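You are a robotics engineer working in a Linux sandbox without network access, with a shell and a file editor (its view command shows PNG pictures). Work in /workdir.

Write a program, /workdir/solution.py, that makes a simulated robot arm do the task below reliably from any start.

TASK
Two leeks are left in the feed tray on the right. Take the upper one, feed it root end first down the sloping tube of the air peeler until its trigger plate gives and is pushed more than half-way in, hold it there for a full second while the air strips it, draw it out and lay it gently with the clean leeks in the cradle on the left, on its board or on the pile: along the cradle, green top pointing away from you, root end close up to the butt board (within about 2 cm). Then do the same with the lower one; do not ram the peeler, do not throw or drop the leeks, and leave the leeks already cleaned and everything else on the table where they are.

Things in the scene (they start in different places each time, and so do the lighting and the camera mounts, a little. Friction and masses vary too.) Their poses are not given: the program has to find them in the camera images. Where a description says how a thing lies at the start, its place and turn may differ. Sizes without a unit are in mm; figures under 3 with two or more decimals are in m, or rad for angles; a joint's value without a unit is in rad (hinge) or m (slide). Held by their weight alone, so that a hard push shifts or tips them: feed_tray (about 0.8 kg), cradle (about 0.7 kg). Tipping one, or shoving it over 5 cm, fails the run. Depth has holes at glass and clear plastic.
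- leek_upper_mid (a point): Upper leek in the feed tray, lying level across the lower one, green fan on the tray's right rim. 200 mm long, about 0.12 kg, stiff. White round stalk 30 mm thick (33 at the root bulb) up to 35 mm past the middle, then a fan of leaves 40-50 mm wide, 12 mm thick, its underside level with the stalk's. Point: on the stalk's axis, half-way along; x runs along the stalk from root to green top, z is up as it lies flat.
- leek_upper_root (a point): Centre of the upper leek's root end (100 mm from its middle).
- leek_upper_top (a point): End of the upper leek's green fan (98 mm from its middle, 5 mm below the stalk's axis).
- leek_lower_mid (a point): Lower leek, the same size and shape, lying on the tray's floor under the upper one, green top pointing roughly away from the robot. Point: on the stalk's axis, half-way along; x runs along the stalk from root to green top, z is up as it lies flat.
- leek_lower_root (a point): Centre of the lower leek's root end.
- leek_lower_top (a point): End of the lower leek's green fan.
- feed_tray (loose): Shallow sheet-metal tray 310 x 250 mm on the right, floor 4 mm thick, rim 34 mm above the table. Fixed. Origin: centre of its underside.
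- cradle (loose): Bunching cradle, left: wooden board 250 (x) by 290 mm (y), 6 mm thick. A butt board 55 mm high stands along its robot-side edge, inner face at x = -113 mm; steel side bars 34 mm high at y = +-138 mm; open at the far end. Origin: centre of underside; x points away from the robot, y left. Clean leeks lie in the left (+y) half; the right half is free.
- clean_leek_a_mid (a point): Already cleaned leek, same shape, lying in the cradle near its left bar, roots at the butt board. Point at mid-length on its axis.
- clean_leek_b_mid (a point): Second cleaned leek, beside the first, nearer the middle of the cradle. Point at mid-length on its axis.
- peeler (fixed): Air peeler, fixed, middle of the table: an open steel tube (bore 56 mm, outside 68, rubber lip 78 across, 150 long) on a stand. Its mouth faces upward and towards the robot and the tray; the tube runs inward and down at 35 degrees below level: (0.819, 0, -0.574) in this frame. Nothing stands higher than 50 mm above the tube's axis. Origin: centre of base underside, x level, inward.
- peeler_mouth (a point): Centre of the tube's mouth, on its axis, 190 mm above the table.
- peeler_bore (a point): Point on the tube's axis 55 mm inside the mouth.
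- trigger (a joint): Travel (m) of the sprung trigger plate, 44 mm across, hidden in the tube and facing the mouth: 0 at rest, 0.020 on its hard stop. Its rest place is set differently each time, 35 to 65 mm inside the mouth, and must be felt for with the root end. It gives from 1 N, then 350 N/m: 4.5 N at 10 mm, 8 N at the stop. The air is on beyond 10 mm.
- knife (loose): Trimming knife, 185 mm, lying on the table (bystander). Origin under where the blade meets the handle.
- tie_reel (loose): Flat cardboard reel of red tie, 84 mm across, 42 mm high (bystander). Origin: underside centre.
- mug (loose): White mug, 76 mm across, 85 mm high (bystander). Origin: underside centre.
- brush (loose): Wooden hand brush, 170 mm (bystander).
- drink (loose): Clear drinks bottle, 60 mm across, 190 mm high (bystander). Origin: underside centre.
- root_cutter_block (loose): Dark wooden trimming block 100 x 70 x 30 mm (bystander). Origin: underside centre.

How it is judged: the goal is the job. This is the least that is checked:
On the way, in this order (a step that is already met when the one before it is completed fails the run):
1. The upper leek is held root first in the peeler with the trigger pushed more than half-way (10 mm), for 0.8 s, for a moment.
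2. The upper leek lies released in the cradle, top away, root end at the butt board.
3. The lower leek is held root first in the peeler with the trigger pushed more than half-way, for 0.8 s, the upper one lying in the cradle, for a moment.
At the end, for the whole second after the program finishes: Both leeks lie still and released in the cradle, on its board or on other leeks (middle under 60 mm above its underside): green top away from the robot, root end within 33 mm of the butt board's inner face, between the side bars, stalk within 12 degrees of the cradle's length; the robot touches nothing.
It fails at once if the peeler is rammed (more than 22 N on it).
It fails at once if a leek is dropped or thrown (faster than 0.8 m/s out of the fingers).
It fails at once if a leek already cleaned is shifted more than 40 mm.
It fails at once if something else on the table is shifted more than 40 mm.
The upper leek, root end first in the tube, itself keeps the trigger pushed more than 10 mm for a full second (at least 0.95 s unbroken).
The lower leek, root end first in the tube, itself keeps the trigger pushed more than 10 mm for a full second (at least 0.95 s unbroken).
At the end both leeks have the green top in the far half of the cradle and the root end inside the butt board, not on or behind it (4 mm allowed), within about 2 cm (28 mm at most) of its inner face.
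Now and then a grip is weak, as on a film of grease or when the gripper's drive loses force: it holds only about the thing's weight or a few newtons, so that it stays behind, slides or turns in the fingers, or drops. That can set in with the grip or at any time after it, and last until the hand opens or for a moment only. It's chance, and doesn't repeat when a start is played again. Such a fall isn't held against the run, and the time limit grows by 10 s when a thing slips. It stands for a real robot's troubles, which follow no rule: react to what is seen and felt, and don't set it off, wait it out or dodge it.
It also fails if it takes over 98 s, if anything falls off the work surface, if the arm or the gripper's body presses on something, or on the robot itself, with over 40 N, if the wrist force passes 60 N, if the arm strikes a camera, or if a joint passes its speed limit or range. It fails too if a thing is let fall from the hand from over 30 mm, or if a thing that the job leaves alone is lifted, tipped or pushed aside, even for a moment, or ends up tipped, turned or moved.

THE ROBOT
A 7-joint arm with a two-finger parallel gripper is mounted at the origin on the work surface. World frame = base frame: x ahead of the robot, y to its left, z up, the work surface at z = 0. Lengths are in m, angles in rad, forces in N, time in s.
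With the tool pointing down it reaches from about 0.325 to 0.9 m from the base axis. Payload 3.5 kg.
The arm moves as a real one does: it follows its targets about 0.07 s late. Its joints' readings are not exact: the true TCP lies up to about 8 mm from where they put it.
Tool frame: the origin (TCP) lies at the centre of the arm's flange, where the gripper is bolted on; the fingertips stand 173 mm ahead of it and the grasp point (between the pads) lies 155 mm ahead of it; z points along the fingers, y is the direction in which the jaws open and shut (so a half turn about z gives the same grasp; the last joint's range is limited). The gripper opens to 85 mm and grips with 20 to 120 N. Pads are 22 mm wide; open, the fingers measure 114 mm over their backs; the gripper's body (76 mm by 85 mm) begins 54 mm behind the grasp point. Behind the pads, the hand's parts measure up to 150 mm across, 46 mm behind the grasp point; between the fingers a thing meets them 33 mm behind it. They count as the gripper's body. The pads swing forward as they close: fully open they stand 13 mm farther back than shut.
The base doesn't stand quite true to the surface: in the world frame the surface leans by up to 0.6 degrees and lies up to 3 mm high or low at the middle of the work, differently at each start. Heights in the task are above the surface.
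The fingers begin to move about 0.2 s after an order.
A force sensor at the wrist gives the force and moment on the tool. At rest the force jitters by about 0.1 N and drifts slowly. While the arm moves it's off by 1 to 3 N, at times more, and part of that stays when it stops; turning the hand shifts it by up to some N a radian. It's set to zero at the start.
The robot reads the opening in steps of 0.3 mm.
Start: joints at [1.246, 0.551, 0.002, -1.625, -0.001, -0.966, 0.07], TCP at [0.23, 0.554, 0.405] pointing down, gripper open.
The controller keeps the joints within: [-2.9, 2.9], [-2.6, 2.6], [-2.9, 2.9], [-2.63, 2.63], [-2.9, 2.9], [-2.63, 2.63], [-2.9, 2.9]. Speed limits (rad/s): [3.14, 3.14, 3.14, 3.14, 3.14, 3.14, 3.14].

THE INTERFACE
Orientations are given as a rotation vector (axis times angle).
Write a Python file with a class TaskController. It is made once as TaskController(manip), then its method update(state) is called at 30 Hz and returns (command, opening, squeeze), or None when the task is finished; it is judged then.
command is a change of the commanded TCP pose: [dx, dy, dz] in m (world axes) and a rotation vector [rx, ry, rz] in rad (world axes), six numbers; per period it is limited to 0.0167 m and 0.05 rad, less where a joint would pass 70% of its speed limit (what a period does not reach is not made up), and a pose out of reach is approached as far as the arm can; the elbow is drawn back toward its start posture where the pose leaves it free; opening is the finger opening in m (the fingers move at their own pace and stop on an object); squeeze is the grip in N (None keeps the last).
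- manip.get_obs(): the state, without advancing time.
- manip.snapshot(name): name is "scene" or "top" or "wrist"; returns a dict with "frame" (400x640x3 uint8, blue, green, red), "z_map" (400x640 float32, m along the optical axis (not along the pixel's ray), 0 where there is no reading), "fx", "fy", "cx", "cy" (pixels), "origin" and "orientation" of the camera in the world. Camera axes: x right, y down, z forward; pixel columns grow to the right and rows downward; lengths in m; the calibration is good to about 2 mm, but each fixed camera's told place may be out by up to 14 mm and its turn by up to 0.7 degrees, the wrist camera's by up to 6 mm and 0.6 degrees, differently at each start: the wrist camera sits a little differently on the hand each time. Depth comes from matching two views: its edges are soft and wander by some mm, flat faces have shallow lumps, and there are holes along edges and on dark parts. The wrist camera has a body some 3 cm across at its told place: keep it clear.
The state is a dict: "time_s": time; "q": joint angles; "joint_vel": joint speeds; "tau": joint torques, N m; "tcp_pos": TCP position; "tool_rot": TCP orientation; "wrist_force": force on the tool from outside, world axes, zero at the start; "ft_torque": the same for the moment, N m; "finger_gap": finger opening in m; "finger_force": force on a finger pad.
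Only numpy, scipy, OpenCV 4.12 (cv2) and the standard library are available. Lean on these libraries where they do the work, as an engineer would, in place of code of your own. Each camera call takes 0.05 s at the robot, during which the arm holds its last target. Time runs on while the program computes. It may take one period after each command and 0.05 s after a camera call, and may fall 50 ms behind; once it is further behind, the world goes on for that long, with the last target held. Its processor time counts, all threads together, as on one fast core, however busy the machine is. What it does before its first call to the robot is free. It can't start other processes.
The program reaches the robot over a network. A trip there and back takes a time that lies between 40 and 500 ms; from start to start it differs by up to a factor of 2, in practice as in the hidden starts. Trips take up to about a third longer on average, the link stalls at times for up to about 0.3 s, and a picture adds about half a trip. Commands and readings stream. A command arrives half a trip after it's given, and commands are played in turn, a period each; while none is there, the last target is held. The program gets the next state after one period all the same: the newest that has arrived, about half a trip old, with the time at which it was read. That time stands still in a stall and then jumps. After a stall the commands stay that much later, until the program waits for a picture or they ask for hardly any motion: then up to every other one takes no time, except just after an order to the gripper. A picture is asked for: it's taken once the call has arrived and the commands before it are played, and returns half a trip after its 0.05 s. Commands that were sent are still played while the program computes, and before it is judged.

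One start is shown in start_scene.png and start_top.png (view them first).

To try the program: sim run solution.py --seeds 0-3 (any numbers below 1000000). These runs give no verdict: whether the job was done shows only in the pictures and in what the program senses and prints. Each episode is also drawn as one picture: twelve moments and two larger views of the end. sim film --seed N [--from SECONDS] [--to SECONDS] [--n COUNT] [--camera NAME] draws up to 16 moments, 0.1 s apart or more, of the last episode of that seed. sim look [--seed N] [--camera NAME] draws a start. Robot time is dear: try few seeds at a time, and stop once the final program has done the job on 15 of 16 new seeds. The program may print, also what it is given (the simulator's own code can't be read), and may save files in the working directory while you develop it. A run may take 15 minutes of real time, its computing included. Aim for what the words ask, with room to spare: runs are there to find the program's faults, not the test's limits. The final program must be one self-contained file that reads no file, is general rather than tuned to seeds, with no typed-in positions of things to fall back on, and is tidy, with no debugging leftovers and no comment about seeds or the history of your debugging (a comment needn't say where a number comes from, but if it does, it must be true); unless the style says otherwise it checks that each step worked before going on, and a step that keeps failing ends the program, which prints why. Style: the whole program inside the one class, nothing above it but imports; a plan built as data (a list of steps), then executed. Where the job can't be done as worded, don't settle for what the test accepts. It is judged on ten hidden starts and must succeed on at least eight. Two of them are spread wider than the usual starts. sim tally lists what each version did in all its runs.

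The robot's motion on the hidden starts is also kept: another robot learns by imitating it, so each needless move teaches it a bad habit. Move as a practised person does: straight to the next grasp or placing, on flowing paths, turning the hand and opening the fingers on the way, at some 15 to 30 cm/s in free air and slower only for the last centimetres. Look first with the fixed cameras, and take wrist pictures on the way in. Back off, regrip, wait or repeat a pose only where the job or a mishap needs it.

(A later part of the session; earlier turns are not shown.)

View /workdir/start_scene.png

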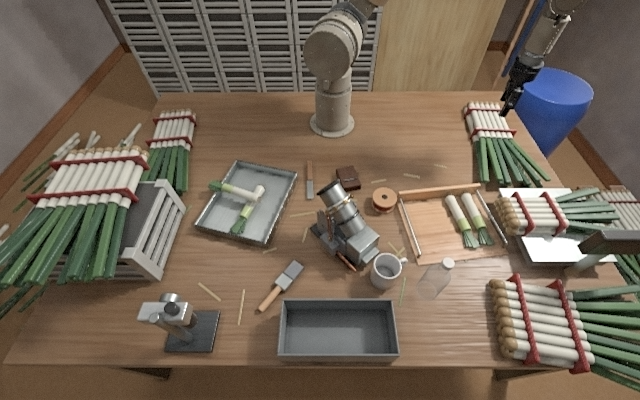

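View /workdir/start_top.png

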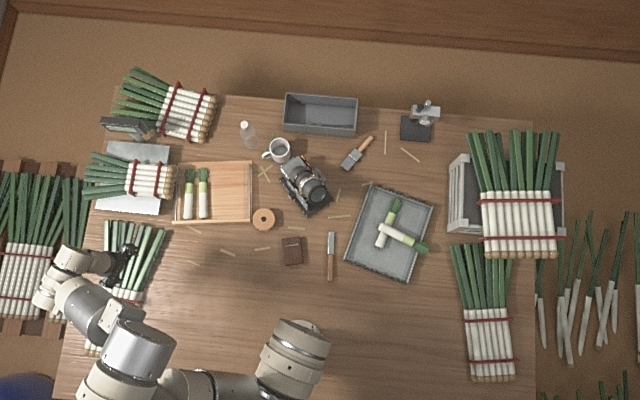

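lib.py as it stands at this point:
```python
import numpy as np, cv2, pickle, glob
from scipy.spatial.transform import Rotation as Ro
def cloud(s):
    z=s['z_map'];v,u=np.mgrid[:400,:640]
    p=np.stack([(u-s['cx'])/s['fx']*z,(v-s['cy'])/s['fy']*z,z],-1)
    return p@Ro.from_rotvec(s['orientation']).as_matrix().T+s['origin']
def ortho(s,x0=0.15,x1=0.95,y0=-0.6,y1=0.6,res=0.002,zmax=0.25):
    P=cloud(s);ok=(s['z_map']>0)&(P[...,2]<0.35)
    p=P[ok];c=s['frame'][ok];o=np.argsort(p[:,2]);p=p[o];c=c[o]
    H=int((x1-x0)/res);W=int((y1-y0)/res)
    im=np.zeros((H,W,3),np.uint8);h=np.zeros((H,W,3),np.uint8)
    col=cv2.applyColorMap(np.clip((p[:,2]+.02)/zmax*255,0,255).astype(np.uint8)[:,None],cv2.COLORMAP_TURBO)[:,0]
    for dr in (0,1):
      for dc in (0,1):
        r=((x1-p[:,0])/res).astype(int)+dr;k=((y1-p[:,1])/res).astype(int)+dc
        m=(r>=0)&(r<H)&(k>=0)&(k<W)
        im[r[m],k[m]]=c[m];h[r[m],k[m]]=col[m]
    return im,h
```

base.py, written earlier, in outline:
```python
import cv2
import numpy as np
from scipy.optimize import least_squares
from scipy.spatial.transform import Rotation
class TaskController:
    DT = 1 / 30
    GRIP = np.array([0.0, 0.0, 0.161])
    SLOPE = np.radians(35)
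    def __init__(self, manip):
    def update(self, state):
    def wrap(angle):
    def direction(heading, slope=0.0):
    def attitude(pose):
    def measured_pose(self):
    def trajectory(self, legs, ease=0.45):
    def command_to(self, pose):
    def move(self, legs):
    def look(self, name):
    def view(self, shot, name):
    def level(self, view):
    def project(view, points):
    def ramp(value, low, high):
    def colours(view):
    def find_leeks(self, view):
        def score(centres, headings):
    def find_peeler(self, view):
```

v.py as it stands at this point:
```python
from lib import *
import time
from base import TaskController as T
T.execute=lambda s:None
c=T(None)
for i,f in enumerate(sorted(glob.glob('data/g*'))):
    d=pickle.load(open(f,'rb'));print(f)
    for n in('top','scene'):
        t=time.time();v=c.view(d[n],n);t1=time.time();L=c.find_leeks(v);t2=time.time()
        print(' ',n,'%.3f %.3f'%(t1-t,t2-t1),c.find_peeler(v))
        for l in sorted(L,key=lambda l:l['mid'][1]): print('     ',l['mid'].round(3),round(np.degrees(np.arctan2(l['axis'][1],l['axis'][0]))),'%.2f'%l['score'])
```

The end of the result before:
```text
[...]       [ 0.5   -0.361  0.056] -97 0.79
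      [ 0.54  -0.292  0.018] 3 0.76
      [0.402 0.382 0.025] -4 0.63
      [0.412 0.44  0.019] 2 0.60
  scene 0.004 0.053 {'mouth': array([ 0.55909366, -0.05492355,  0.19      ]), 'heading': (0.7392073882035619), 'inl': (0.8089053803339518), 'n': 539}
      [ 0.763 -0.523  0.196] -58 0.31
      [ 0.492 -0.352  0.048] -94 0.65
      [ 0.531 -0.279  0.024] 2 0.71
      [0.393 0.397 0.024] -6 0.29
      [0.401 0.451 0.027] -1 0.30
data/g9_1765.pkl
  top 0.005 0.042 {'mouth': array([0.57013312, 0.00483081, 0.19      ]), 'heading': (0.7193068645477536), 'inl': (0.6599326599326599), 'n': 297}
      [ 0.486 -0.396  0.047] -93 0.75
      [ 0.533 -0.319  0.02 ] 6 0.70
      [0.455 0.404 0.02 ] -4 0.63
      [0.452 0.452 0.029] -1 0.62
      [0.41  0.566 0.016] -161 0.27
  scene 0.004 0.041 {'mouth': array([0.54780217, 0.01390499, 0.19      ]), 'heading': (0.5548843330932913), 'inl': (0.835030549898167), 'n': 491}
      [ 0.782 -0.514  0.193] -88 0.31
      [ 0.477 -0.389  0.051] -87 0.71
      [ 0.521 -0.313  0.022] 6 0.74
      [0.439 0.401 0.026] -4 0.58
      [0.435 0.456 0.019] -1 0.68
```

```bash
cd /workdir; cat base.py > views.py; cat >> views.py <<'E'

    def execute(self):
        import pickle, os
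        rec=dict(shots=[],log=[])
        def look(n,tag):
            shot=self.manip.snapshot(n);self.state=self.manip.get_obs()
            rec['shots'].append((tag,n,shot,self.state));return self.view(shot,n)
        def go(legs):
            for c in self.move(legs):
                rec['log'].append((self.state,self.pose));yield c
        top=look('top','survey');scene=look('scene','survey')
        L=[l for l in self.find_leeks(top) if abs(l['mid'][1])<.5];P=self.find_peeler(scene)
        tray=sorted([l for l in L if l['mid'][1]<0],key=lambda l:-l['mid'][2]);b=min([l for l in L if l['mid'][1]>0],key=lambda l:l['mid'][1])
        hd=lambda l:np.arctan2(l['axis'][1],l['axis'][0])
        self.pose=self.measured_pose()
        yaw=np.radians(80);u=self.direction(P['heading'])
        g=P['mouth']-0.09*u+(0,0,.12)-0.01*self.direction(yaw)
        yield from go([(np.r_[g,yaw,0],.28)]);look('wrist','peeler')
        l=tray[0];yield from go([(np.r_[l['mid'][:2],.26,hd(l)+np.pi,0],.28),(np.r_[l['mid']+(0,0,.09),hd(l)+np.pi,0],.28)]);look('wrist','upper')
        l=tray[1];yield from go([(np.r_[l['mid']+(0,0,.10),hd(l),0],.28)]);look('wrist','lower')
        d=self.direction(P['heading'],self.SLOPE);g=P['mouth']-.135*d
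        yield from go([(np.r_[l['mid'][:2],.28,hd(l)-.3,0],.28),(np.r_[g,P['heading']-np.pi,-self.SLOPE],.28)]);look('wrist','pre')
        yield from go([(np.r_[g+.06*d,P['heading']-np.pi,-self.SLOPE],.025)])
        for _ in range(30): rec['log'].append((self.state,self.pose));yield np.zeros(6)
        s=b['mid']+.065*self.direction(hd(b)-np.pi/2)
        yield from go([(np.r_[g,P['heading']-np.pi,-self.SLOPE],.1),(np.r_[s[:2],.27,hd(b),0],.28),(np.r_[s[:2],.17,hd(b),0],.28)]);look('wrist','cradle')
        yield from go([(np.r_[s[:2]-(.02,0),.2,hd(b)+np.pi,0],.28)]);look('wrist','cradle2')
        for _ in range(15): rec['log'].append((self.state,self.pose));yield np.zeros(6)
        pickle.dump(rec,open('data/v%d.pkl'%os.getpid(),'wb'));print(os.getpid(),P)
E
time sim run views.py --seeds 1-2
```

```text
seed 1: ran (22.59 s, 0.08 s of it while the program computed)
  peaks (forces smoothed over 0.04 s; joint_speed as a share of its limit): {'wrist_N': 3.4, 'joint_speed': 0.54}
  printed:
    2444 {'mouth': array([0.51134309, 0.05261595, 0.19      ]), 'heading': np.float64(0.09154846655573916), 'inl': np.float64(0.8281573498964804), 'n': 483}
seed 2: ran (22.76 s, 0.07 s of it while the program computed)
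  peaks (forces smoothed over 0.04 s; joint_speed as a share of its limit): {'wrist_N': 4.52, 'joint_speed': 0.53}
  printed:
    2447 {'mouth': array([ 0.58923977, -0.05618101,  0.19      ]), 'heading': np.float64(0.7162693562286124), 'inl': np.float64(0.8038095238095239), 'n': 525}
seed 1 drawn, picture: /workdir/pics/film_12_1.png
seed 2 drawn, picture: /workdir/pics/film_12_2.png
2 run

real	0m30.247s
user	0m0.022s
sys	0m0.010s
```

```bash
cd /workdir; cat >> lib.py <<'E'
def sheet(rec,out,tags=None):
    ims=[]
    for tag,n,w,st in rec['shots']:
        if n=='wrist' and (tags is None or tag in tags):
            z=w['z_map'];f=w['frame'].copy();cv2.putText(f,'%s %.1f'%(tag,st['time_s']),(5,20),0,.6,(0,255,255),1)
            ims.append(np.hstack([f,cv2.resize(cv2.applyColorMap(np.clip(z/.45*255,0,255).astype(np.uint8),cv2.COLORMAP_TURBO),(320,400))]))
    if len(ims)%2: ims.append(ims[0]*0)
    cv2.imwrite(out,np.vstack([np.hstack(ims[i:i+2]) for i in range(0,len(ims),2)]))
def plot(series,out,W=1500,h=200):
    rows=[]
    for name,t,Y in series:
        Y=np.asarray(Y,float).reshape(len(t),-1);t=np.asarray(t);im=np.full((h,W,3),255,np.uint8);lo,hi=Y.min(),Y.max()+1e-9
        X=((t-t.min())/(t.max()-t.min())*(W-60)+50).astype(int)
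        for v in np.linspace(lo,hi,5):
            y=int(h-15-(v-lo)/(hi-lo)*(h-30));im[y]=220;cv2.putText(im,'%.3g'%v,(0,y),0,.4,(0,0,0))
        for v in np.linspace(t.min(),t.max(),21):
            x=int((v-t.min())/(t.max()-t.min())*(W-60)+50);im[:,x]=220;cv2.putText(im,'%.3g'%v,(x,h-2),0,.35,(0,0,0))
        for k in range(Y.shape[1]):
            cv2.polylines(im,[np.c_[X,(h-15-(Y[:,k]-lo)/(hi-lo)*(h-30)).astype(int)].astype(np.int32)],False,[(0,0,255),(0,150,0),(255,0,0),(0,0,0),(200,0,200),(0,180,220),(150,150,0)][k%7])
        cv2.putText(im,name,(60,12),0,.5,(0,0,0));rows.append(im)
    cv2.imwrite(out,np.vstack(rows))
E
cat > v.py <<'E'
from lib import *
from base import TaskController as T
S=[]
for k,f in enumerate(sorted(glob.glob('data/v*'))):
    r=pickle.load(open(f,'rb'));sheet(r,'s%d.png'%k)
    t=[s['time_s'] for s,p in r['log']]
    err=[s['tcp_pos']+Ro.from_rotvec(s['tool_rot']).apply(T.GRIP)-p[:3] for s,p in r['log']]
    S+=[('F',t,[s['wrist_force'] for s,p in r['log']]),('M',t,[s['ft_torque'] for s,p in r['log']]),('q',t,[s['q'] for s,p in r['log']]),('err',t,np.clip(err,-.01,.01))]
    for tag,n,w,st in r['shots']: print(tag,st['time_s'],st['q'].round(2),st['wrist_force'].round(2))
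    print(np.unique(np.diff(t).round(3),return_counts=True))
plot(S,'a.png')
E
python3 v.py
```

View /workdir/s0.png

View /workdir/s1.png

View /workdir/a.png

View /workdir/pics/film_12_2.png

```text
survey 0.1083 [ 1.25  0.56  0.   -1.63  0.   -0.97  0.07] [-0.23  0.07 -0.19]
survey 0.2583 [ 1.25  0.56  0.   -1.63  0.   -0.97  0.07] [-0.27  0.19 -0.27]
peeler 2.9333 [ 0.37  0.24 -0.24 -1.92  0.09 -0.98 -1.3 ] [-0.17  0.8   0.1 ]
upper 5.2167 [-0.45  0.66 -0.1  -1.76  0.12 -0.73 -2.17] [ 0.41  0.81 -0.06]
lower 6.9167 [-0.15  0.78 -0.37 -1.7   0.4  -0.73 -0.75] [-2.37  0.44 -0.45]
pre 10.175 [ 0.58  0.94 -0.83 -1.46  0.46 -1.63  2.71] [ 0.35  3.54 -0.64]
cradle 17.85 [ 0.58  0.64  0.09 -1.65 -0.09 -0.84  0.75] [-1.88  0.27  0.28]
cradle2 20.7333 [ 0.28  0.52  0.55 -1.81 -0.32 -0.91 -2.13] [-0.27  3.07  0.27]
(array([0.   , 0.017, 0.025, 0.033, 0.042, 0.05 , 0.075, 0.1  , 0.125,
       0.167, 0.183, 0.217, 0.233]), array([  3,   9, 140, 289, 139,   8,   1,   1,   1,   1,   3,   1,   1]))
survey 0.1417 [ 1.25  0.55  0.   -1.63  0.   -0.97  0.07] [-0.15  0.09 -0.05]
survey 0.3167 [ 1.25  0.55  0.   -1.63  0.   -0.97  0.07] [-0.12 -0.03 -0.12]
peeler 3.6667 [-0.05  0.42 -0.15 -1.67  0.08 -1.06 -1.62] [0.2  0.25 0.09]
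upper 5.625 [-0.54  0.76  0.01 -1.54 -0.   -0.84 -2.26] [-0.1   0.41  0.22]
lower 7.4167 [-0.26  0.86 -0.28 -1.46  0.29 -0.85 -0.75] [-0.67 -0.5  -0.14]
pre 10.4167 [ 0.42  1.01 -0.82 -1.35  0.19 -1.38  2.12] [-1.45  0.67  0.45]
cradle 17.775 [ 0.53  0.57  0.25 -1.81 -0.19 -0.78  0.8 ] [-0.94 -0.42 -0.03]
cradle2 20.8583 [ 0.3   0.47  0.59 -1.93 -0.34 -0.85 -2.14] [-0.82  0.83  0.09]
(array([0.   , 0.008, 0.017, 0.025, 0.033, 0.042, 0.05 , 0.108, 0.133,
       0.15 , 0.175, 0.225, 0.233, 0.242, 0.333, 0.375]), array([  9,   2,  17, 104, 318, 109,  13,   1,   1,   1,   1,   1,   1,
         1,   2,   1]))
```

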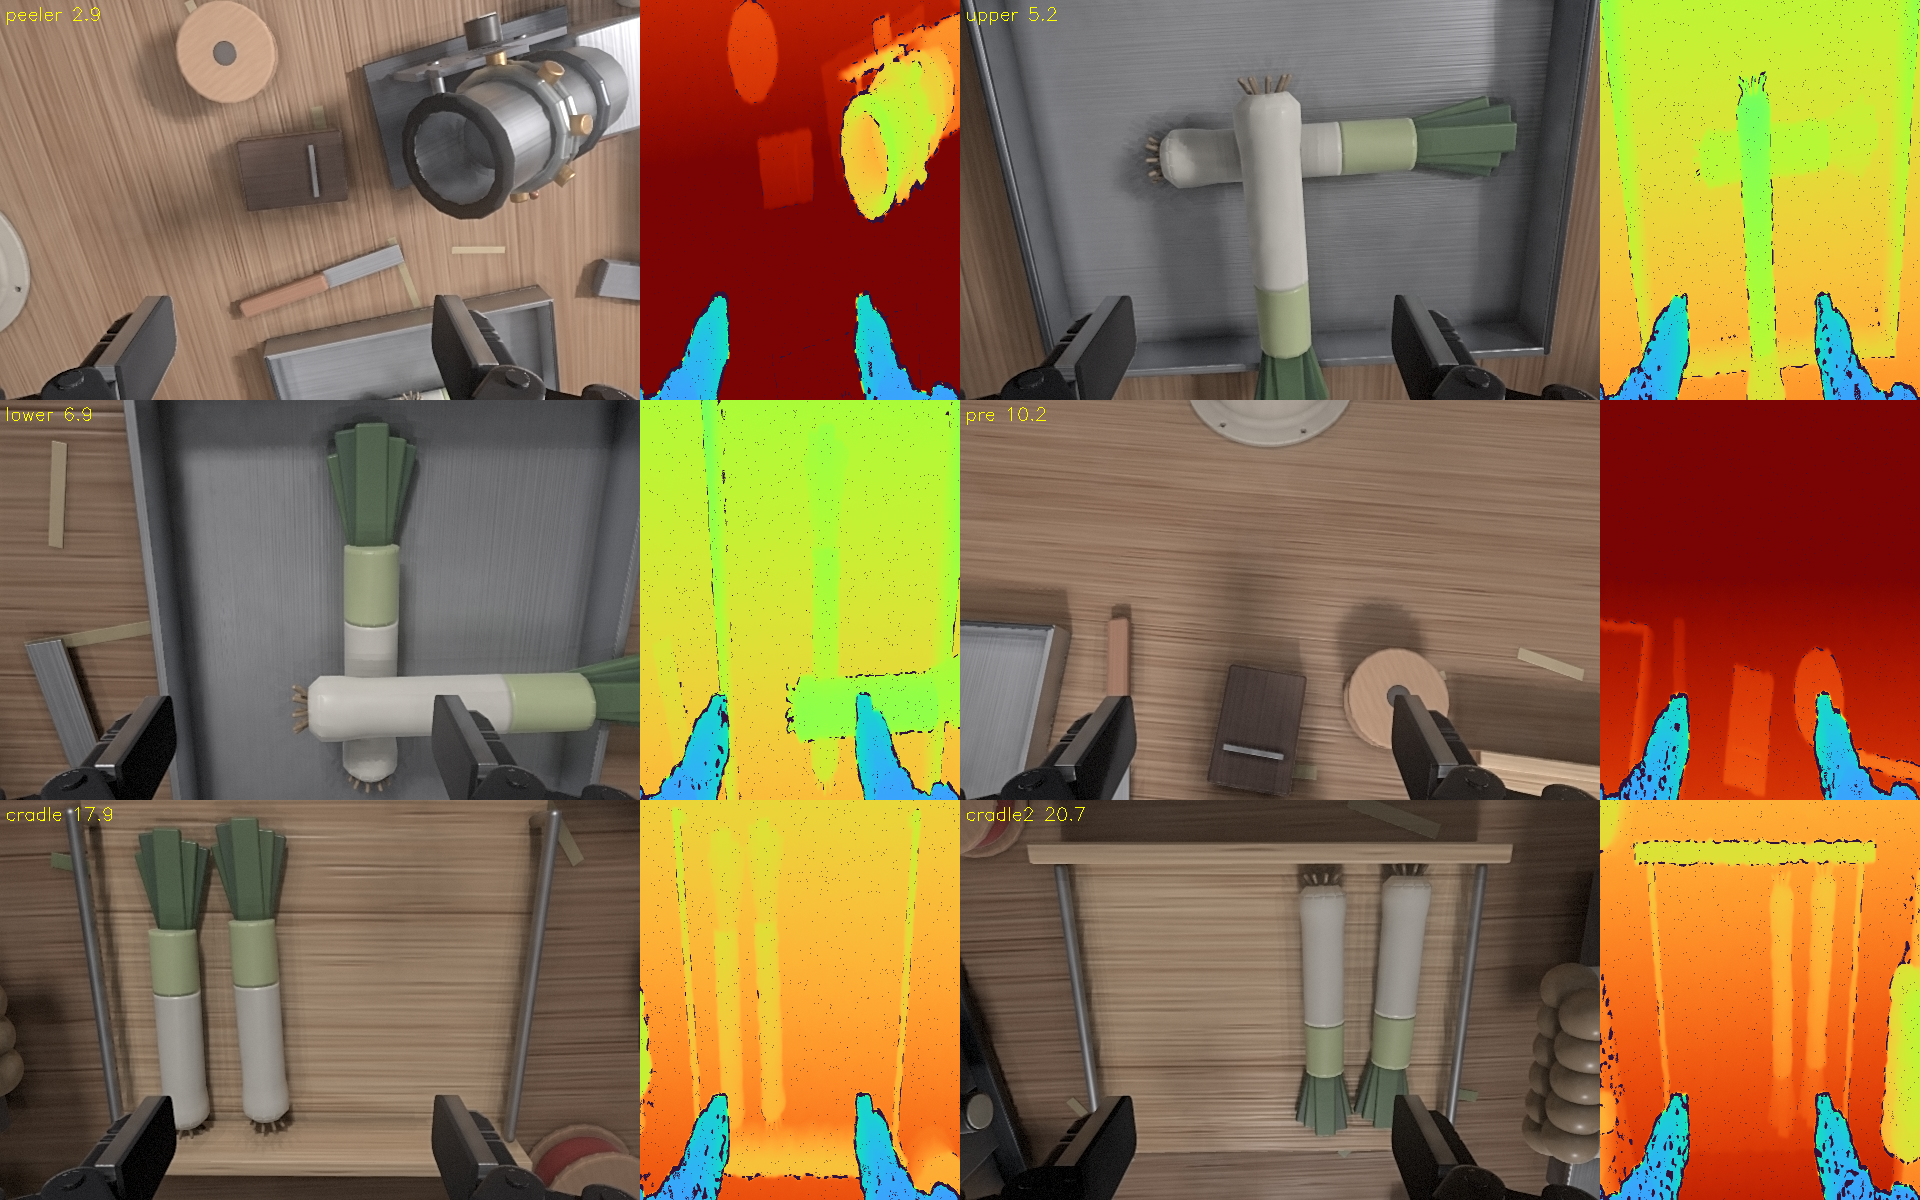

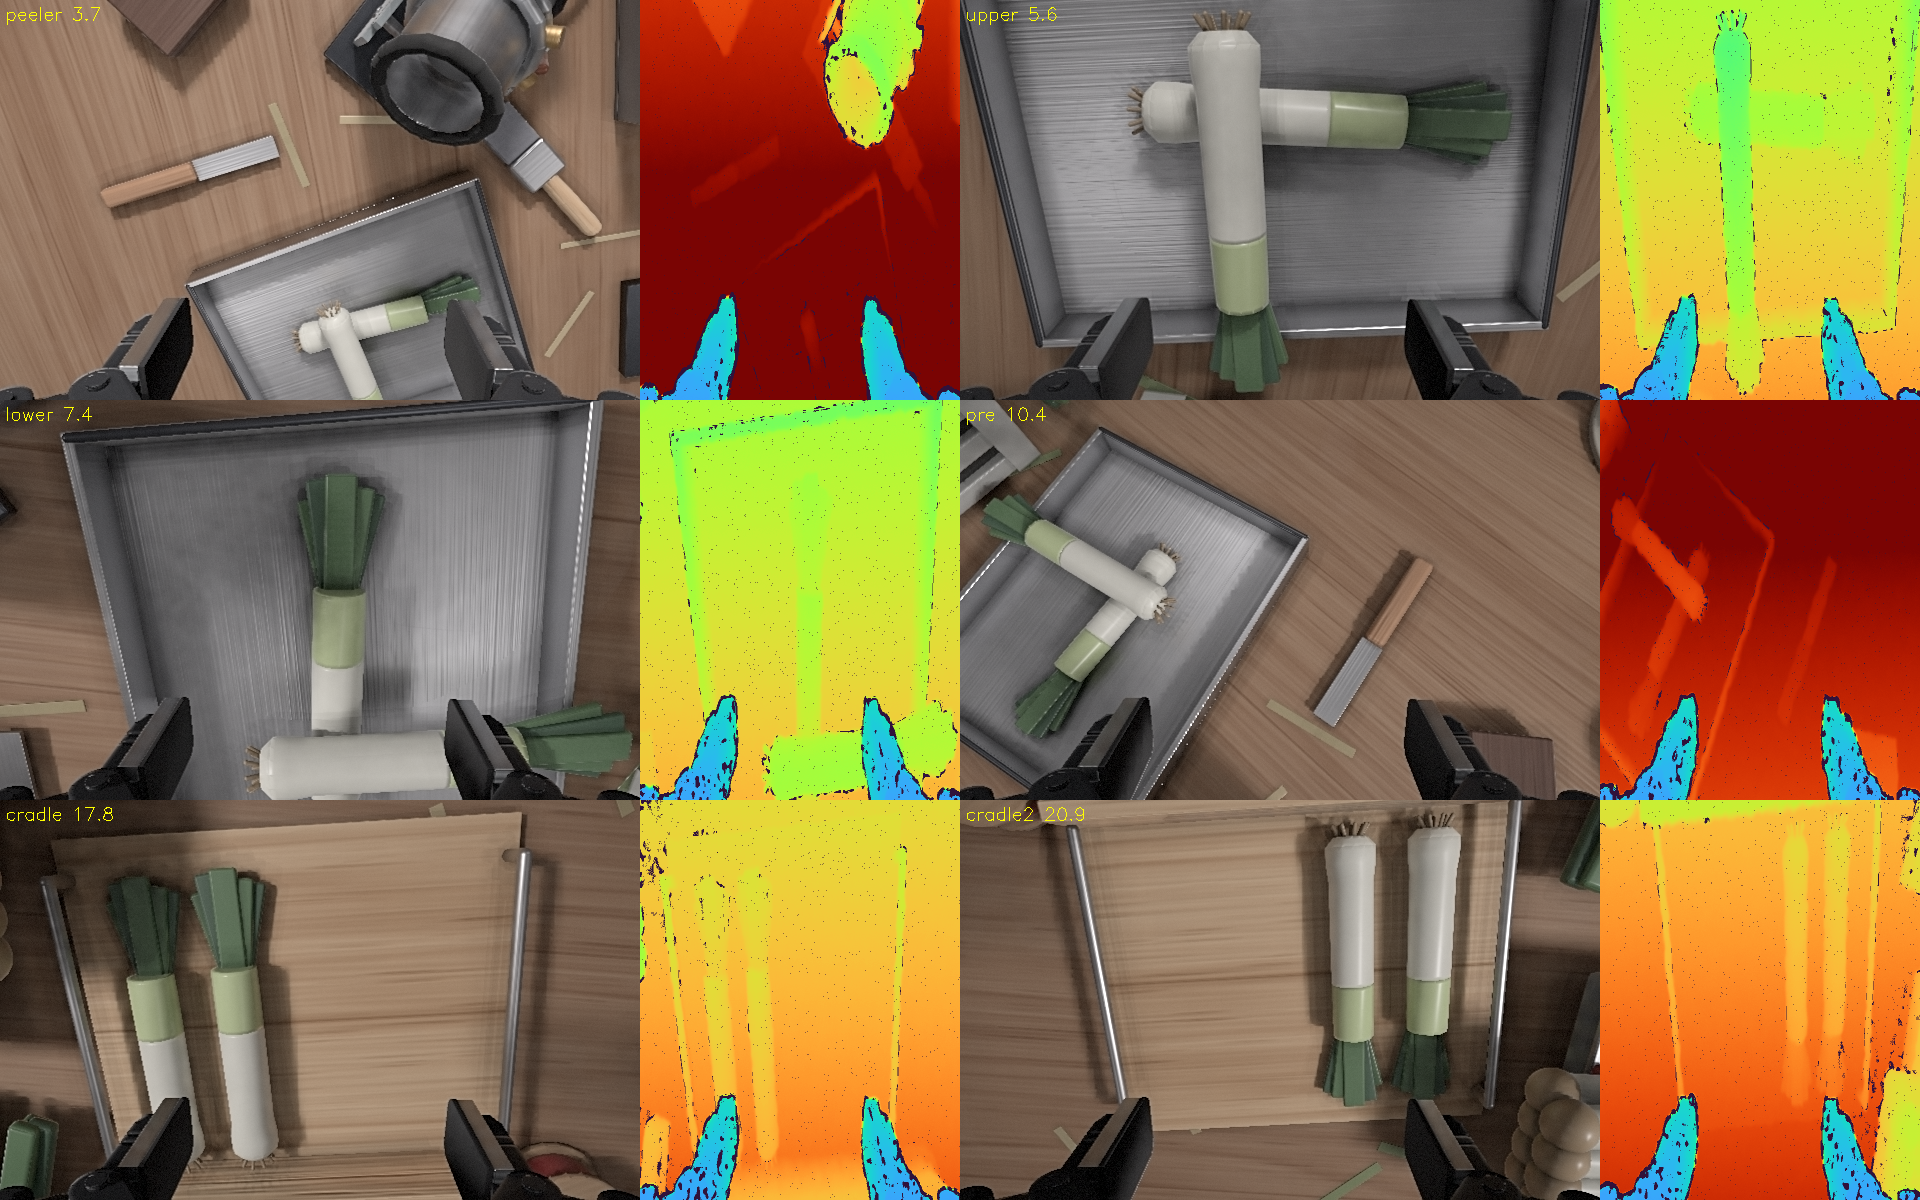

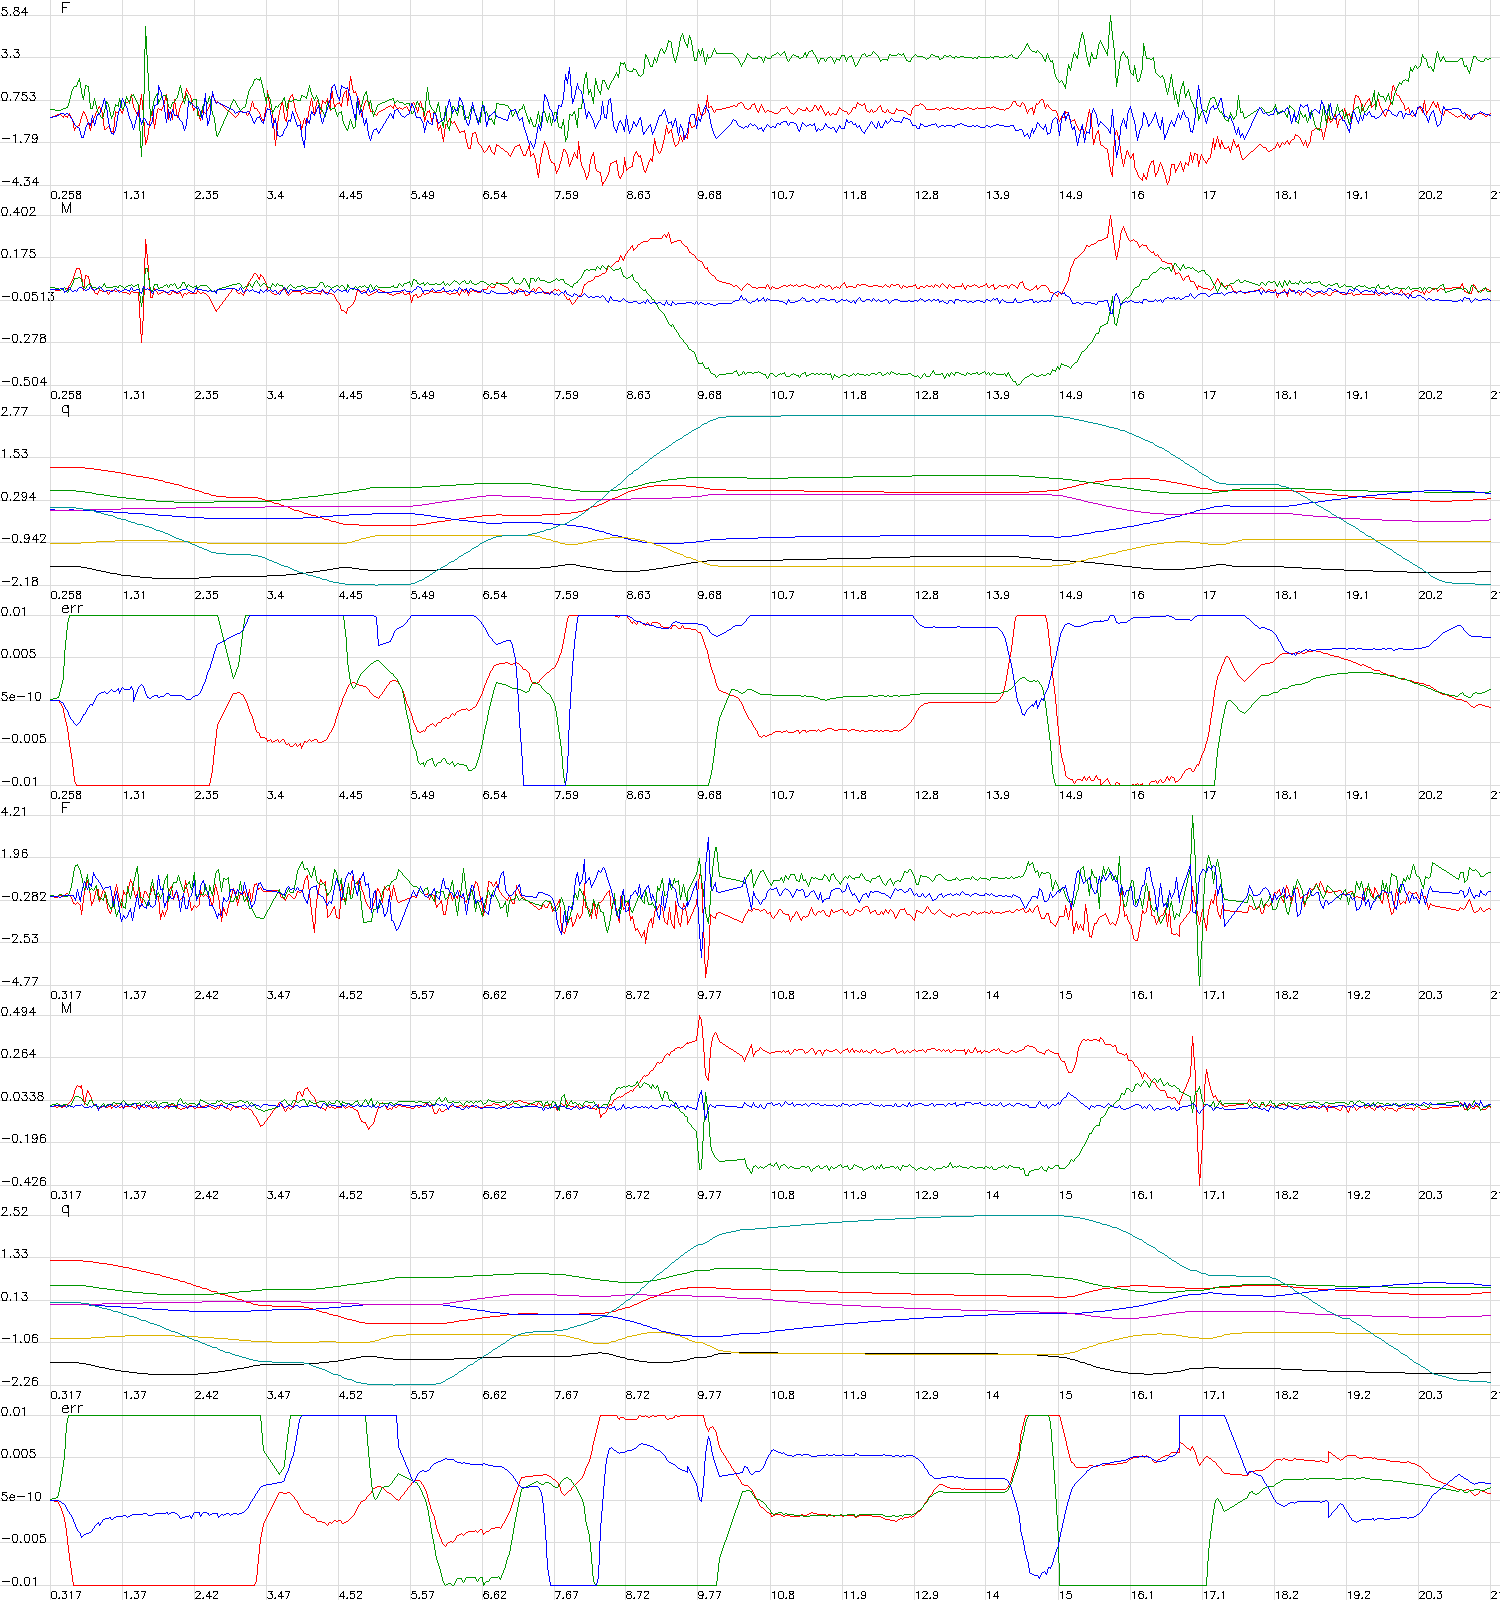

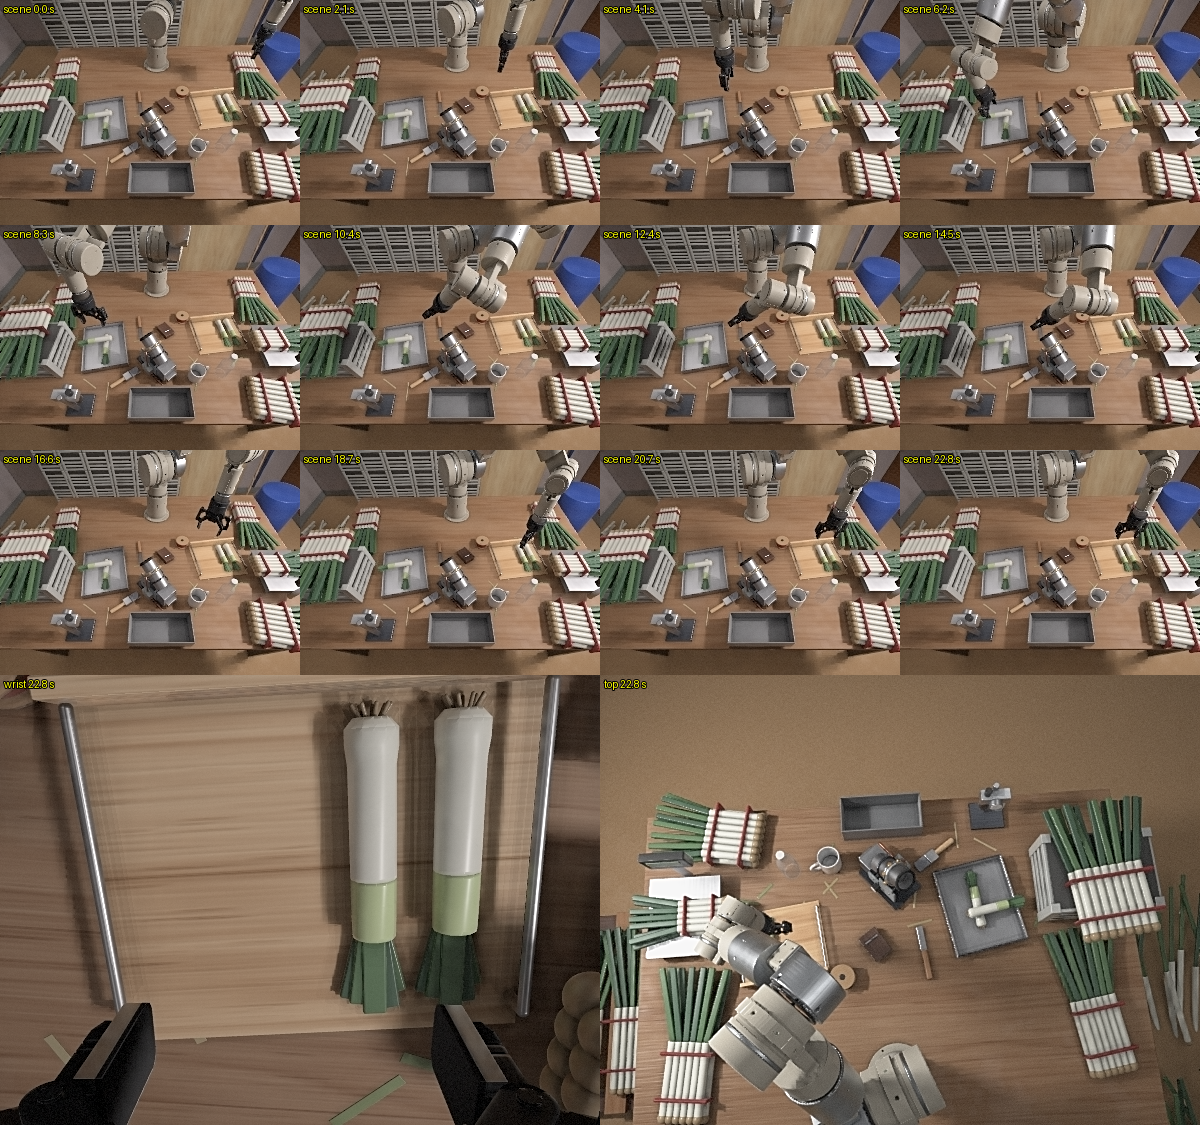

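```bash
cd /workdir; cat > v.py <<'E'
from lib import *
from base import TaskController as T
from scipy.optimize import least_squares
T.execute=lambda s:None
c=T(None)
def mode(x,w=.001):
    g=np.arange(x.min(),x.max(),.0002);h=np.exp(-((x[:,None]-g)/w)**2).sum(0);return g[h.argmax()]
def calib(w,st):
    v=c.view(w,'wrist');R=Ro.from_rotvec(st['tool_rot']).as_matrix()
    m=(v['valid']&(w['z_map']<.19));P=((v['points'][m]-st['tcp_pos'])@R)
    P=P[(P[:,2]>.105)&(P[:,2]<.17)&(abs(P[:,1])<.06)]
    Q=P[(P[:,2]>.13)&(P[:,2]<.155)]
    yl,yr=mode(Q[Q[:,1]<0,1]),mode(Q[Q[:,1]>0,1]);y=(yl+yr)/2
    d=abs(Q[:,1]-y)-(yr-yl)/2
    x=mode(Q[(d>.0015)&(d<.006),0])
    d=abs(P[:,1]-y)-(yr-yl)/2
    B=P[(d>.001)&(d<.006)&(P[:,0]<x-.0015)&(P[:,0]>x-.007)&(P[:,2]<.135)]
    # tip silhouette
    o=(w['origin']-st['tcp_pos'])@R;zs=np.arange(.145,.175,.00025);out=[]
    for s in(-1,1):
        ys=y+s*((yr-yl)/2+np.linspace(.002,.005,5))
        pts=np.stack(np.broadcast_arrays(x,ys[None],zs[:,None]),-1)
        px=c.project(v,pts@R.T+st['tcp_pos']).astype(np.float32)
        pr=cv2.remap(w['frame'].astype(np.float32),px,None,cv2.INTER_LINEAR).mean(1)
        g=np.linalg.norm(pr[4:]-pr[:-4],axis=1);out+=[zs[2+g.argmax()],g.max()/1000]
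    return np.round(np.array([x,y,yr-yl,mode(B[:,2]),len(B)/1e3]+out)*1000,1)
for f in sorted(glob.glob('data/g*')):
    d=pickle.load(open(f,'rb'));print(calib(d['wrist'],d['state']))
ims=[]
for f in sorted(glob.glob('data/v*')):
    r=pickle.load(open(f,'rb'))
    for tag,n,w,st in r['shots']:
        if n=='wrist':
            R=Ro.from_rotvec(st['tool_rot']);pp=[p for s,p in r['log'] if s['time_s']<st['time_s']-.01][-1]
            print(tag,calib(w,st),(1000*R.inv().apply(w['origin']-st['tcp_pos'])).round(1),(1000*(st['tcp_pos']+R.apply(T.GRIP)-pp[:3])).round(1))
        else: print(st['tcp_pos'])
    P=c.find_peeler(c.view(r['shots'][1][2],'scene'))
    v=c.view(r['shots'][2][2],'wrist');p=v['points'][v['valid']];p=p[(np.linalg.norm(p-P['mouth'],axis=1)<.12)&(p[:,2]>.13)].astype(float)
    def sr(x,p):
        d=c.direction(x[3],c.SLOPE);q=p-x[:3];s=q@d;return s,np.sqrt((q*q).sum(1)-s*s)
    def err(x,p):
        s,r=sr(x,p);a=np.where(s<.006,abs(r-.0335)-.0055,abs(r-.031)-.003);return np.maximum(a,-s)
    x=np.r_[P['mouth'],P['heading']]
    for fs in(.008,.002,.001): x=least_squares(err,x,args=(p[::10],),loss='cauchy',f_scale=fs,x_scale=[1,1,1,10]).x
    print(P,x)
    s,rr=sr(x,p);im=np.zeros((400,1200,3),np.uint8)
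    for k in(.028,.034,.039): im[int(k*6000)]=(0,90,0)
    for k in range(0,13): im[:,120+60*k]=(0,90,0)
    m=(rr<.066)&(s>-.02);im[(rr[m]*6000).astype(int),(s[m]*6000+120).astype(int)]=255;ims.append(im)
cv2.imwrite('a.png',np.vstack(ims))
E
python3 v.py
```

View /workdir/a.png

```text
[  9.5  -3.4  85.8 121.5 366.  155.5  32.6 156.   67.6]
[  8.8   2.6  85.5 120.8 339.  154.   16.9 155.   58.4]
[  7.9   1.6  84.9 122.5 339.  156.8  20.4 155.8  70.8]
[ 12.4   0.7  85.5 120.1 411.  154.2  15.2 154.   81.3]
[ 15.7   2.   86.1 125.8 221.  160.2  25.2 159.   17.2]
[ 12.9   0.6  86.  127.5 322.  160.2  16.7 161.5  63. ]
[ 11.8   2.4  85.9 118.3 405.  152.2  12.2 152.8  60.6]
[ 10.6  -1.6  85.7 121.1 325.  156.2  17.5 154.2  42.9]
[ 12.1  -1.1  85.5 120.7 307.  153.8  22.9 154.8 111.7]
[ 11.8   3.   85.5 120.7 319.  155.2  29.4 155.   36.5]
[0.22813929 0.55328306 0.39740146]
[0.22818302 0.5532796  0.39746111]
peeler [  8.   -3.2  85.6 121.7 382.  155.5  58.1 155.5  69.9] [79.   3.6 30.8] [0.8 2.5 7.6]
upper [ 10.4  -4.2  85.6 123.8 389.  157.5  36.8 174.3   7. ] [80.9  2.9 32.8] [2.2 3.3 6.9]
lower [  9.7  -3.2  85.7 122.1 380.  169.8  16.8 156.2 145.4] [80.7  3.4 31.1] [4.4 1.8 7. ]
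pre [  9.3  -4.2  85.5 122.4 383.  156.2  89.3 157.   42.3] [80.3  2.5 31.4] [0.6 1.2 8.4]
cradle [  9.2  -2.5  85.7 122.7 335.  156.2  56.9 156.8  83.7] [80.2  3.8 31.9] [3.9 0.3 8.4]
cradle2 [  9.5  -3.5  85.7 122.3 365.  156.2  94.8 174.   95. ] [80.3  3.3 31.3] [0.1 0.4 8.7]
{'mouth': array([0.51134309, 0.05261595, 0.19      ]), 'heading': np.float64(0.09154846655573916), 'inl': np.float64(0.8281573498964804), 'n': 483} [0.50292743 0.0500161  0.19770616 0.08569896]
[0.22814114 0.55278444 0.40278282]
[0.22812489 0.55280257 0.40278042]
peeler [  6.2   1.2  84.6 122.5 324.  165.5  36.7 160.2  49.9] [78.8  3.3 30.8] [0.9 2.9 2. ]
upper [  8.8   0.6  84.7 125.1 340.  159.2  44.  158.2  71.5] [80.8  2.9 32.9] [2.2 2.2 2. ]
lower [  8.5   1.5  84.5 123.1 317.  157.   14.5 156.  122.2] [80.8  3.1 31.1] [2.9 2.2 1.6]
pre [  6.8   1.1  84.4 124.6 353.  158.5  74.5 157.5  88.9] [78.9  2.9 32.4] [1.8 1.  3.2]
cradle [  7.5   3.1  84.5 124.  305.  158.2 192.8 156.5 124.1] [80.3  4.6 32.2] [2.9 0.3 3. ]
cradle2 [  8.1   1.1  84.6 123.6 292.  157.8  97.5 156.   84.1] [80.4  3.2 31.5] [1.2 1.  3. ]
{'mouth': array([ 0.58923977, -0.05618101,  0.19      ]), 'heading': np.float64(0.7162693562286124), 'inl': np.float64(0.8038095238095239), 'n': 525} [ 0.59039665 -0.0761025   0.19359548  0.69454713]
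```

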